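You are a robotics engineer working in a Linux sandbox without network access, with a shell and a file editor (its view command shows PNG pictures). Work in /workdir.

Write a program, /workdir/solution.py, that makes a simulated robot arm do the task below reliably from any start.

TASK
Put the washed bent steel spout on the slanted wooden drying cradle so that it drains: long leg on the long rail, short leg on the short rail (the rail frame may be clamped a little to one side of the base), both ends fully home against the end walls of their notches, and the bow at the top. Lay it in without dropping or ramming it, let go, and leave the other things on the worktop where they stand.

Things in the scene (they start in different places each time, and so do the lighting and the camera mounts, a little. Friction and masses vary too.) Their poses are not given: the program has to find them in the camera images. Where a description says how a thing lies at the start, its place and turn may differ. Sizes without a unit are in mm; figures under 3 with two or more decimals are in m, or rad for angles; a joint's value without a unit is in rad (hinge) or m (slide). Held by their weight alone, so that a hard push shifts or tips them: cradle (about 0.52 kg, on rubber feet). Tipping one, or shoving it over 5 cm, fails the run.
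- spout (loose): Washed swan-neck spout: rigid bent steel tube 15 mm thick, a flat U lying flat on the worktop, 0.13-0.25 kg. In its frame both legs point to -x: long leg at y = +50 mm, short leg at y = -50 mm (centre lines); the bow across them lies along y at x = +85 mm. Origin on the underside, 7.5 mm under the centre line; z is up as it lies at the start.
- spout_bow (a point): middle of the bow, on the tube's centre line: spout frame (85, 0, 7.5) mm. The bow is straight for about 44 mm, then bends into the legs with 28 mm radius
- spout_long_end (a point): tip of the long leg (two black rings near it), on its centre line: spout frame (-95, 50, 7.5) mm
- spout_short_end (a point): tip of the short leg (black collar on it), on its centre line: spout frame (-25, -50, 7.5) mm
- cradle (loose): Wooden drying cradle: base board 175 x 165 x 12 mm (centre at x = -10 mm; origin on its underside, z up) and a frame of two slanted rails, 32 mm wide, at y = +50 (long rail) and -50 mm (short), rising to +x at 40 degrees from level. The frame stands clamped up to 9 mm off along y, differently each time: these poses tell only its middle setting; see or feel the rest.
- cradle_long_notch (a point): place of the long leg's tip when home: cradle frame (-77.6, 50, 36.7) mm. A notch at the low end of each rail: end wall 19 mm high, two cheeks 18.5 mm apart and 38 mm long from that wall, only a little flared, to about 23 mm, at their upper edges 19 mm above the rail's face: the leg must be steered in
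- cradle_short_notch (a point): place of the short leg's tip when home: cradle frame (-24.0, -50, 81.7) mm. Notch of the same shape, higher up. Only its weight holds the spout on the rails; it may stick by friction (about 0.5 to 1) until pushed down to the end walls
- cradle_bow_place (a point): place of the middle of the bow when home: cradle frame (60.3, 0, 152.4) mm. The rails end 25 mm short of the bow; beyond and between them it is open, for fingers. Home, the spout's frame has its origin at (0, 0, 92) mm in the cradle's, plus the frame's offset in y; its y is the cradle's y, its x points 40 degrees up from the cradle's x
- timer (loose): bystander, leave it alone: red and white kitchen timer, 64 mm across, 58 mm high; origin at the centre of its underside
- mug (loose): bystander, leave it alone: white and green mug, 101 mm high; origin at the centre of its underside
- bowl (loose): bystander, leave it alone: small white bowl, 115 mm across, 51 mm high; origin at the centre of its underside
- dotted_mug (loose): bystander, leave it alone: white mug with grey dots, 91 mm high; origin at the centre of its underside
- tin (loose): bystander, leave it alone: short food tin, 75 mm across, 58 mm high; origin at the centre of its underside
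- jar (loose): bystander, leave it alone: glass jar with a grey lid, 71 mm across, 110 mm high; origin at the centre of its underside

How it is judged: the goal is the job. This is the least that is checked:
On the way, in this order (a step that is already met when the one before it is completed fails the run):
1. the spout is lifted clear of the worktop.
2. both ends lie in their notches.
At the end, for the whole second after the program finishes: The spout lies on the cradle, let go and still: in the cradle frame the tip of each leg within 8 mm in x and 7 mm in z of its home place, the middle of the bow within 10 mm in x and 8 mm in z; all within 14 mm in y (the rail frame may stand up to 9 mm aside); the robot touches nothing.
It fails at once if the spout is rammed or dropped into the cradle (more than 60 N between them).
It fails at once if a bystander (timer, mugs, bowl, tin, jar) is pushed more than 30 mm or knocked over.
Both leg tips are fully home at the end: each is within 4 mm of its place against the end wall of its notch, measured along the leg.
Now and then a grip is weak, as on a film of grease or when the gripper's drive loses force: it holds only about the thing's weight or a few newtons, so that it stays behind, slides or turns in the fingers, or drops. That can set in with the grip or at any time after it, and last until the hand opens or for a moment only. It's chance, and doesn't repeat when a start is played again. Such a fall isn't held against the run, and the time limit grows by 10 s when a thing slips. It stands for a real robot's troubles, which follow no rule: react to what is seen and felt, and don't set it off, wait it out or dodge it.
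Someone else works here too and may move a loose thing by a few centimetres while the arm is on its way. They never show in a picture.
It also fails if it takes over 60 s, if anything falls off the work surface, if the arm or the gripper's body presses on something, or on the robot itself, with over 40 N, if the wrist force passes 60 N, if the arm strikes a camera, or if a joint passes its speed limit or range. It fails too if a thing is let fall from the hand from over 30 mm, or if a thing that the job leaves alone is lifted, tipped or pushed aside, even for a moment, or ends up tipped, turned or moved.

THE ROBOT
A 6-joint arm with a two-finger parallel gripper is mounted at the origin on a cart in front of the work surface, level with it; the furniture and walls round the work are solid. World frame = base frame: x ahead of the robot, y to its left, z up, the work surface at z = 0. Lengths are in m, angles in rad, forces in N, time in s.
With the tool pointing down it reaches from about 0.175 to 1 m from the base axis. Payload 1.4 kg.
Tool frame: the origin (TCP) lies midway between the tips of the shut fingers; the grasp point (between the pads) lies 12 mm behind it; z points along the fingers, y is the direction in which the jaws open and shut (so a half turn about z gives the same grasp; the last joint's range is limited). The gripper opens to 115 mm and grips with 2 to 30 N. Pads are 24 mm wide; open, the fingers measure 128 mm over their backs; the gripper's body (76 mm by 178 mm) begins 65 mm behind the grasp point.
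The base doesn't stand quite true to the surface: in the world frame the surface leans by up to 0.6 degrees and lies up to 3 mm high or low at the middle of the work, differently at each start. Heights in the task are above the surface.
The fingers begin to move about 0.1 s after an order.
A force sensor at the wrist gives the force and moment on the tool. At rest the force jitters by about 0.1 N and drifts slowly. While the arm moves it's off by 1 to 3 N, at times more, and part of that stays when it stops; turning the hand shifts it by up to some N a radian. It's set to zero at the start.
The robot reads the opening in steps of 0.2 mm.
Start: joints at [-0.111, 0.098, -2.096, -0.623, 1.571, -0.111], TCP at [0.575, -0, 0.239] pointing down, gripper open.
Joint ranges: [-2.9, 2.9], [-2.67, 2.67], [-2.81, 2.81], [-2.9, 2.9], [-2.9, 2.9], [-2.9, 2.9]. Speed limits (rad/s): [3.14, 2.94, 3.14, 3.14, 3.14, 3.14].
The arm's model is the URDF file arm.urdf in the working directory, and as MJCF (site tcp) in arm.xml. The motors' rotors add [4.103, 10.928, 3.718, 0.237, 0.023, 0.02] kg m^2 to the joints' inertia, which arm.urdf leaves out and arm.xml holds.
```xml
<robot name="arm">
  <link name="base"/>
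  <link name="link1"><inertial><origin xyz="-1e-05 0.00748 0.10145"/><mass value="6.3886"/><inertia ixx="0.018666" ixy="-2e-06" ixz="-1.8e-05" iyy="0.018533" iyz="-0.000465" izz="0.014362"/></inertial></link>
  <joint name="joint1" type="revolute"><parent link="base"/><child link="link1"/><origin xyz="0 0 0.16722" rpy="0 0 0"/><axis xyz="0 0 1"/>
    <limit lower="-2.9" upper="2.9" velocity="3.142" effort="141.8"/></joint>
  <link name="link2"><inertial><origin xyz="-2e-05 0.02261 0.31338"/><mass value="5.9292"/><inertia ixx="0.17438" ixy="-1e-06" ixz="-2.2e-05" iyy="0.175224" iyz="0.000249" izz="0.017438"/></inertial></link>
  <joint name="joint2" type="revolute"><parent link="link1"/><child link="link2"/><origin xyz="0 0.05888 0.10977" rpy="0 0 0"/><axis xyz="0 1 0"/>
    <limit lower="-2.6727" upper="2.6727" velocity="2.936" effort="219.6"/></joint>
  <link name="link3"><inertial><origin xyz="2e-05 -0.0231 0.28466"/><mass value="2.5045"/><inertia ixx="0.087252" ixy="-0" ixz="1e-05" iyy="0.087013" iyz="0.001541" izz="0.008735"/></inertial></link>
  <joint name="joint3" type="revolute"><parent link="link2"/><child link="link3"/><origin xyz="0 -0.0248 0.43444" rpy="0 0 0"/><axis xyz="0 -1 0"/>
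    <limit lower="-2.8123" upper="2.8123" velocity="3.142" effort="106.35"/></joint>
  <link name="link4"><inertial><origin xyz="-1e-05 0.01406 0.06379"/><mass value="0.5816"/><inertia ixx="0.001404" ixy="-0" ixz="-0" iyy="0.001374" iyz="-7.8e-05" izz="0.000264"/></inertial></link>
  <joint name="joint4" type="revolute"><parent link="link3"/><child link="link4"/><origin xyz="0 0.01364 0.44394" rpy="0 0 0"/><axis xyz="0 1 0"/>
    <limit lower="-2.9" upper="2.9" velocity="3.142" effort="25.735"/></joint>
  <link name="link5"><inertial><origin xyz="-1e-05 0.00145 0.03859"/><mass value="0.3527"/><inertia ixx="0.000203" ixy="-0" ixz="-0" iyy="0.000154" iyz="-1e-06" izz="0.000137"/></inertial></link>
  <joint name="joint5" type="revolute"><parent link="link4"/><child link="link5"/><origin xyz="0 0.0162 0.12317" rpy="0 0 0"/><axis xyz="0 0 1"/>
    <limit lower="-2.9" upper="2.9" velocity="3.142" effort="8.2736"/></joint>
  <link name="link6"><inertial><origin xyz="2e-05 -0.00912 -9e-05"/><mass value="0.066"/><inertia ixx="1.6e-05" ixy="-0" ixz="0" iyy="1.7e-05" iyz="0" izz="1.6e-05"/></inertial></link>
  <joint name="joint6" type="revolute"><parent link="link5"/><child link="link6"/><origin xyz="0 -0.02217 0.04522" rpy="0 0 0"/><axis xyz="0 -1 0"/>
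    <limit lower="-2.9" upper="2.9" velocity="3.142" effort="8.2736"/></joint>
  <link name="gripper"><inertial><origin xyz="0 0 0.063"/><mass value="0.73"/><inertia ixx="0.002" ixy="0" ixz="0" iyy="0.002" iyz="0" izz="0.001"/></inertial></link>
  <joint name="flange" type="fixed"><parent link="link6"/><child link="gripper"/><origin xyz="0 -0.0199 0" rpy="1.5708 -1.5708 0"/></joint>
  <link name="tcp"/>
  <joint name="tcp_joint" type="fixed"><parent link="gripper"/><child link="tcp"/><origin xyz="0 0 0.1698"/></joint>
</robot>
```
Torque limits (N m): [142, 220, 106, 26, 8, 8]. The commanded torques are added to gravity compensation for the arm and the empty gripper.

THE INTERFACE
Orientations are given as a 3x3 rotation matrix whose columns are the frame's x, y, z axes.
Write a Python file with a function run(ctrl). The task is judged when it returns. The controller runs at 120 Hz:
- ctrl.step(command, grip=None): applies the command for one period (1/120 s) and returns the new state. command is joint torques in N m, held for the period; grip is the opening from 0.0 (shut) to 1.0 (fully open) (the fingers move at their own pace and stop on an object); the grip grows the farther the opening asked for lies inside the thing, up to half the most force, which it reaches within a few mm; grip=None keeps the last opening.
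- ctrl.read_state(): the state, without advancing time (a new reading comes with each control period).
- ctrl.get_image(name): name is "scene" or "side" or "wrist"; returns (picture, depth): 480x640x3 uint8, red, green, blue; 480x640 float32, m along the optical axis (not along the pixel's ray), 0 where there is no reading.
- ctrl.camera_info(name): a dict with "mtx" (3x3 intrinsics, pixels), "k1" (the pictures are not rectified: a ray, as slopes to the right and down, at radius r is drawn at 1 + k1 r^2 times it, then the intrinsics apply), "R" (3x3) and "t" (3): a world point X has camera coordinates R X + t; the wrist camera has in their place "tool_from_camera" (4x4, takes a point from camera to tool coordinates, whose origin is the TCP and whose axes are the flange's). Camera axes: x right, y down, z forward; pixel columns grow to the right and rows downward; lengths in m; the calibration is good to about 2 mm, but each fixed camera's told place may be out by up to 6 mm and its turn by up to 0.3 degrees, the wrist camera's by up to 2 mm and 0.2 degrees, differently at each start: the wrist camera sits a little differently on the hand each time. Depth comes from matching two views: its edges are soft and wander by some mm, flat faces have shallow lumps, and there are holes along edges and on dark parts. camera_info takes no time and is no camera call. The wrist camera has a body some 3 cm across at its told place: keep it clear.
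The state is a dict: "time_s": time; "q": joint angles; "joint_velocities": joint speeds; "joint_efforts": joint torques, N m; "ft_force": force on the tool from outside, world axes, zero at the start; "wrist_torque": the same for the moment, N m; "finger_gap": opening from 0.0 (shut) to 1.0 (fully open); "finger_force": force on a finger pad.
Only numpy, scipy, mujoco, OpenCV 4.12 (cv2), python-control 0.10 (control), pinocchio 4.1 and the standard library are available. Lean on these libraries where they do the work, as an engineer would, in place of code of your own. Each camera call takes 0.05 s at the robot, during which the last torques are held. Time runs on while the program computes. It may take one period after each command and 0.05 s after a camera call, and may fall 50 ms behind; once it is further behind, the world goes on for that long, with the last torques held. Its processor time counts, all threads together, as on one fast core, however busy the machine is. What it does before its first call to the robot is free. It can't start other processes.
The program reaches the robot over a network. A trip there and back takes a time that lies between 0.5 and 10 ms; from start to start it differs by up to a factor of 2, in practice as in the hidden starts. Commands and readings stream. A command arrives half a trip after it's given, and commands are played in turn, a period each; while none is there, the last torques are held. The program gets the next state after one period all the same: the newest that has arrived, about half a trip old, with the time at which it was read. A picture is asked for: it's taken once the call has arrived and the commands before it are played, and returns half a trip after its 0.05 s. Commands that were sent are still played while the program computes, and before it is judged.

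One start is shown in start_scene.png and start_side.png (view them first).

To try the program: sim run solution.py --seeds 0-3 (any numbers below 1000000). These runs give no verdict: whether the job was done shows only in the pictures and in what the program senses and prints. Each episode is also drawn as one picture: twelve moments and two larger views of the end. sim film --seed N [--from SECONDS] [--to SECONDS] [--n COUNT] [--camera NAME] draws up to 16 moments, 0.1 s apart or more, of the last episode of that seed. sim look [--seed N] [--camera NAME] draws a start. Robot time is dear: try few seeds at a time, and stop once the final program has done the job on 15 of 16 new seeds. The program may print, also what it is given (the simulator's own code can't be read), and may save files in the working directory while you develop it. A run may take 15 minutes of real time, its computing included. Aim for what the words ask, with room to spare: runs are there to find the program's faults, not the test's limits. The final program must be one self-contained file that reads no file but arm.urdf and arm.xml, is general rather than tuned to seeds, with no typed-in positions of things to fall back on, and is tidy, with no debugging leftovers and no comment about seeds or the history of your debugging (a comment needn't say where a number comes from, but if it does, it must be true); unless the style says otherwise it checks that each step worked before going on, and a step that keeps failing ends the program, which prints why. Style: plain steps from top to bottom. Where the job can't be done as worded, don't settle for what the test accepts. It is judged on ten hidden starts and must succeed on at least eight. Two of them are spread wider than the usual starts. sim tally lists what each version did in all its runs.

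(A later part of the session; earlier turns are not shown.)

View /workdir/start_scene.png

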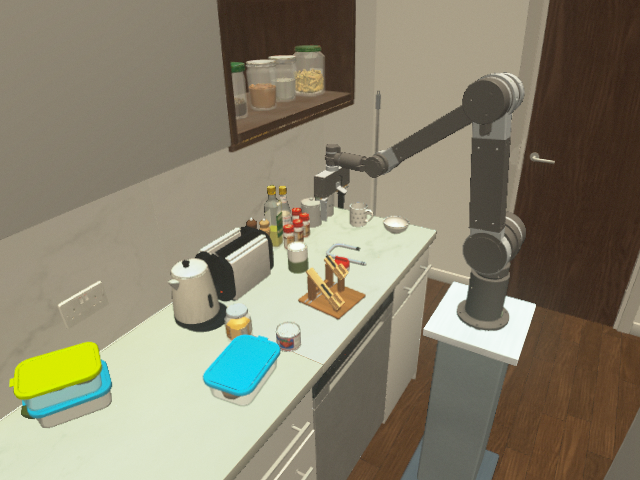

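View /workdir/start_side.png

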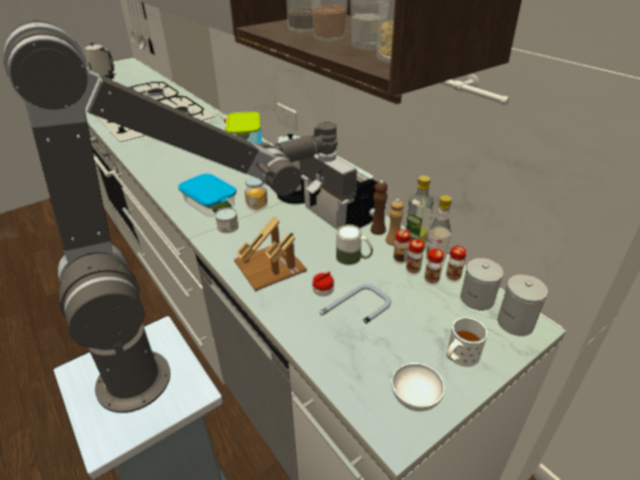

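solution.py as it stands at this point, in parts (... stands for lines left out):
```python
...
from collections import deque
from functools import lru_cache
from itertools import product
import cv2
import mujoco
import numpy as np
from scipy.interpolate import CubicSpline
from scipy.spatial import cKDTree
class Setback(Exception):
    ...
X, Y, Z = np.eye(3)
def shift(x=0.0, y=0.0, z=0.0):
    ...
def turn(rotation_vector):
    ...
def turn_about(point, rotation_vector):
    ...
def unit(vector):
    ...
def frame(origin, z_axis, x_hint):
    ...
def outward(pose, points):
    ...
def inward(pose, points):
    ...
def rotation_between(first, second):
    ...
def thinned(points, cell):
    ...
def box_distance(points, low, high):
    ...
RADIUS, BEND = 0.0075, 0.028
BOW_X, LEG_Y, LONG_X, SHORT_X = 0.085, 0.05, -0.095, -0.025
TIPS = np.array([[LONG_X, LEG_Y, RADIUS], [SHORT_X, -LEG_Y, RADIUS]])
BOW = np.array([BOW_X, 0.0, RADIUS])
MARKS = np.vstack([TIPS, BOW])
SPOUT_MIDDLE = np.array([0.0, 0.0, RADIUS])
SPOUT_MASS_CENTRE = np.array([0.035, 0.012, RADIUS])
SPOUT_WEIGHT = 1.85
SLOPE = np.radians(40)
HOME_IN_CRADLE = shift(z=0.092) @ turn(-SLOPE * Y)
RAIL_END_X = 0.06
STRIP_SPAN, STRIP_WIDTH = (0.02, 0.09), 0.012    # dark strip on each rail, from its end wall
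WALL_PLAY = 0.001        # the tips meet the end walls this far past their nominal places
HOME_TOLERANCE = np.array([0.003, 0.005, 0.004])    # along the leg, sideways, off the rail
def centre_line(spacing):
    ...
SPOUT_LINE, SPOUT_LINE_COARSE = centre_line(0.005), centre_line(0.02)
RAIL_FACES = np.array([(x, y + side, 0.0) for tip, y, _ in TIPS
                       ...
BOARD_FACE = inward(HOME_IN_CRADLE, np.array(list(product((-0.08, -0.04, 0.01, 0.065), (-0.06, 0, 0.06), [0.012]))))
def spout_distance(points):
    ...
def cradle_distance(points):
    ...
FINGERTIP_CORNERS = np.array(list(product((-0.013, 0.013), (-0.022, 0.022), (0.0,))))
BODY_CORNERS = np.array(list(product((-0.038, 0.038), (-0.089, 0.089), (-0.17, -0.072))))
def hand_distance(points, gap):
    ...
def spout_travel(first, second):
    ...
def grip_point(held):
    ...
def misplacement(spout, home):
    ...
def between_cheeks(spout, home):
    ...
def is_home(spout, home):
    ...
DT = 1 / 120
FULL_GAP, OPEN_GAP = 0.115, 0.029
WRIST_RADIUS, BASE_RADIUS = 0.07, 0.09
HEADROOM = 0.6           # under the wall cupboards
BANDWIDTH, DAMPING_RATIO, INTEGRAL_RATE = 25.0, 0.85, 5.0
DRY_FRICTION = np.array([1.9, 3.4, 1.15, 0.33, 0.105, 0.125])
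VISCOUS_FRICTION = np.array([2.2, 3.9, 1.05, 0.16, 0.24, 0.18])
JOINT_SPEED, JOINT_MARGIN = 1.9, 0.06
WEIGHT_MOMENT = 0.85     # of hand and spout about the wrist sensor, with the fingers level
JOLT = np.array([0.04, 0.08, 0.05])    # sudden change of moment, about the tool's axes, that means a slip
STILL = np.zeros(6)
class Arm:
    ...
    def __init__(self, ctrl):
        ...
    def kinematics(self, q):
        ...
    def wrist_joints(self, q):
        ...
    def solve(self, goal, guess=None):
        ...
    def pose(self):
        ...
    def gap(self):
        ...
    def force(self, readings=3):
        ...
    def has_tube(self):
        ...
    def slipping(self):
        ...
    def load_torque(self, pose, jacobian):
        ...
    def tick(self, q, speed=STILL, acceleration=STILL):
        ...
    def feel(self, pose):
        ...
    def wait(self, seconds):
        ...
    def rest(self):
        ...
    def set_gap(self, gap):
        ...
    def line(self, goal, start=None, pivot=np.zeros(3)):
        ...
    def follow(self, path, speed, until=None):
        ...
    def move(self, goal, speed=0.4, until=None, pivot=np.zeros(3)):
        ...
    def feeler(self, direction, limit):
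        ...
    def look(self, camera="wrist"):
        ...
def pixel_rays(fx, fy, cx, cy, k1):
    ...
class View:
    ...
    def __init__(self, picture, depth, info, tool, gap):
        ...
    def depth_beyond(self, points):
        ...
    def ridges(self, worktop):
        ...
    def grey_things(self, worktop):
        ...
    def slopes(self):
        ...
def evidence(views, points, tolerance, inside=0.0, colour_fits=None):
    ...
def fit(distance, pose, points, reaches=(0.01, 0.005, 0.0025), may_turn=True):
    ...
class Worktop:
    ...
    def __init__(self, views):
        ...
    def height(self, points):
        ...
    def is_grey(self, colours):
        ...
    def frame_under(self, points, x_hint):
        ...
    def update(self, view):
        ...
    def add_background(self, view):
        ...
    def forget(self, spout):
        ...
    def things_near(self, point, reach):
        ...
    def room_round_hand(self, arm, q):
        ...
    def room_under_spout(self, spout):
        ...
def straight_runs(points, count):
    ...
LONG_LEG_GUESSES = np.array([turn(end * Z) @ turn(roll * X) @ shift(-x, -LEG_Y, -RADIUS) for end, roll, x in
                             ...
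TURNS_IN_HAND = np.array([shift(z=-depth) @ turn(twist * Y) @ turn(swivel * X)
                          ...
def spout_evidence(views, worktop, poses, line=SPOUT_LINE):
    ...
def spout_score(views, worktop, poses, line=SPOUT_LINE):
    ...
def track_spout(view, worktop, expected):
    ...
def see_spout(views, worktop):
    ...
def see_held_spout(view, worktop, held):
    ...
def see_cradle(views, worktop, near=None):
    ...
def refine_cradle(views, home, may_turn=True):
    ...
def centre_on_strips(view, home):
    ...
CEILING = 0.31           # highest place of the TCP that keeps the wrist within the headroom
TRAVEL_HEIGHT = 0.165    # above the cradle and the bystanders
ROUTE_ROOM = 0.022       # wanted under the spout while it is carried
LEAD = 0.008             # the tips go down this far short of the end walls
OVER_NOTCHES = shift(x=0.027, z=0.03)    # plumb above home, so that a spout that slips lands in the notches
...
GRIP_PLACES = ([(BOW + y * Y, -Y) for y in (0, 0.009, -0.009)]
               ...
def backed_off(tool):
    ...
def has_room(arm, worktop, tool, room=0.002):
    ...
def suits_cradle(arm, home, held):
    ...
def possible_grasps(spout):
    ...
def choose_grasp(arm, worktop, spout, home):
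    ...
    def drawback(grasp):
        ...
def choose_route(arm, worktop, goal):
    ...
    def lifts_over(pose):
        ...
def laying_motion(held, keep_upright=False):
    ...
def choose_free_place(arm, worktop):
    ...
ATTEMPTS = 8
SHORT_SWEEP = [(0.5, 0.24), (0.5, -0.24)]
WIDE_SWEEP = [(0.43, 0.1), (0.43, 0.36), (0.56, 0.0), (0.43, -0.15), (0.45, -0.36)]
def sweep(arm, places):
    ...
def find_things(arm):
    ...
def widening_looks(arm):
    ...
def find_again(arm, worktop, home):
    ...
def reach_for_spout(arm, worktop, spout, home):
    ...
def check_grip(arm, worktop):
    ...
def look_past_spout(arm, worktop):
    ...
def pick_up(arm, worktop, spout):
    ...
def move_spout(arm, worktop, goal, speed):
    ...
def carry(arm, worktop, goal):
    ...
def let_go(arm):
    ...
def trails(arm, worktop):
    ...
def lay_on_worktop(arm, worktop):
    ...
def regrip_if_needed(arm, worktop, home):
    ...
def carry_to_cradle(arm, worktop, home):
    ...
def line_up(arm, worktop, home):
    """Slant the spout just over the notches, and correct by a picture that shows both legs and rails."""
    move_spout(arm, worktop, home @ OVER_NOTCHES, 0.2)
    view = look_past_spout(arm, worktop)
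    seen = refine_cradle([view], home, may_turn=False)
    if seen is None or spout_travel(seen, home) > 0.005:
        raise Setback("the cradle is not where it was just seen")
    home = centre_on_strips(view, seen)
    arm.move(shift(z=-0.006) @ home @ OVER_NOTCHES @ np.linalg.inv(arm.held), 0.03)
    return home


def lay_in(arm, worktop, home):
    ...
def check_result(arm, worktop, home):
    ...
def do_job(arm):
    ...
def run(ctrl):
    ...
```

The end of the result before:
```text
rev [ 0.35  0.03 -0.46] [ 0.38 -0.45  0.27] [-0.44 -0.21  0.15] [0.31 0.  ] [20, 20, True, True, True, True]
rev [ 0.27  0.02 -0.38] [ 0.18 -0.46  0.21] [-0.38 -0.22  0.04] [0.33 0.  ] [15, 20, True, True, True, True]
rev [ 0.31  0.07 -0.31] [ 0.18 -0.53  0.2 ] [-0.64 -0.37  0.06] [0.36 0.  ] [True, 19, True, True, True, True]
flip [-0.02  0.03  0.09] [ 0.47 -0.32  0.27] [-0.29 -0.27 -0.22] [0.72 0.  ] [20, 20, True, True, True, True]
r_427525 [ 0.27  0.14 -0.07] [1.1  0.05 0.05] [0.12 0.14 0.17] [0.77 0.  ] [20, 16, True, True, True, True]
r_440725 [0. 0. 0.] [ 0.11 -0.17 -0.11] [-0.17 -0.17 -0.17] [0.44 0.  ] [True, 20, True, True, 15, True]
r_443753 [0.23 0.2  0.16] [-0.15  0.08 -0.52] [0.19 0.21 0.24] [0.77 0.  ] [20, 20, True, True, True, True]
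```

```bash
cd /workdir; sed -i 's/spout_travel(seen, home) > 0.005/spout_travel(seen, home) > 0.007/' solution.py; cat > dev/ends.py <<'E'
import sys,glob,os,cv2,numpy as np
ims=[]
for s in sys.argv[1:]:
    f=max(glob.glob(f'/workdir/pics/film_*_{s}.png'),key=os.path.getmtime);im=cv2.imread(f)[675:].copy();cv2.putText(im,s,(5,50),0,1,(0,255,255),2);ims.append(cv2.resize(im,None,fx=.8,fy=.8,interpolation=cv2.INTER_AREA))
if len(ims)%2:ims.append(ims[0]*0)
cv2.imwrite('/workdir/m.png',np.vstack([np.hstack(ims[i:i+2]) for i in range(0,len(ims),2)]))
E
sim run solution.py --seeds 100-105; python3 dev/ends.py 100 101 102 103 104 105
```

View /workdir/m.png

```text
seed 100: ran (21.93 s, 0.21 s of it while the program computed)
  peaks (forces smoothed over 0.04 s; joint_speed as a share of its limit): {'wrist_N': 8.08, 'joint_speed': 0.6}
  printed:
    Done: the tips are seen 0.2 and -0.2 mm from their places along the legs.
seed 101: ran (21.46 s, 0.19 s of it while the program computed)
  peaks (forces smoothed over 0.04 s; joint_speed as a share of its limit): {'wrist_N': 7.75, 'joint_speed': 0.59}
  printed:
    Done: the tips are seen -0.7 and -0.7 mm from their places along the legs.
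seed 102: ran (23.63 s, 0.2 s of it while the program computed)
  peaks (forces smoothed over 0.04 s; joint_speed as a share of its limit): {'wrist_N': 5.98, 'joint_speed': 0.6}; upsets: ['spout was moved 26 mm at 4.9 s']
  printed:
    Done: the tips are seen -1.2 and -1.1 mm from their places along the legs.
seed 103: ran (22.15 s, 0.25 s of it while the program computed)
  peaks (forces smoothed over 0.04 s; joint_speed as a share of its limit): {'wrist_N': 8.53, 'joint_speed': 0.58}; upsets: ['spout was moved 18 mm at 5.1 s']
  printed:
    Done: the tips are seen -0.8 and -1.0 mm from their places along the legs.
seed 104: ran (22.35 s, 0.31 s of it while the program computed)
  peaks (forces smoothed over 0.04 s; joint_speed as a share of its limit): {'wrist_N': 6.8, 'joint_speed': 0.6}
  printed:
    Done: the tips are seen -0.6 and -1.1 mm from their places along the legs.
seed 105: ran (22.53 s, 0.28 s of it while the program computed)
  peaks (forces smoothed over 0.04 s; joint_speed as a share of its limit): {'wrist_N': 5.72, 'joint_speed': 0.59}; upsets: ['spout was moved 29 mm at 5.3 s']
  printed:
    Done: the tips are seen 0.1 and -0.3 mm from their places along the legs.
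seed 100 drawn, picture: /workdir/pics/film_29_100.png
seed 101 drawn, picture: /workdir/pics/film_29_101.png
seed 102 drawn, picture: /workdir/pics/film_29_102.png
seed 103 drawn, picture: /workdir/pics/film_29_103.png
seed 104 drawn, picture: /workdir/pics/film_29_104.png
seed 105 drawn, picture: /workdir/pics/film_29_105.png
6 run
```

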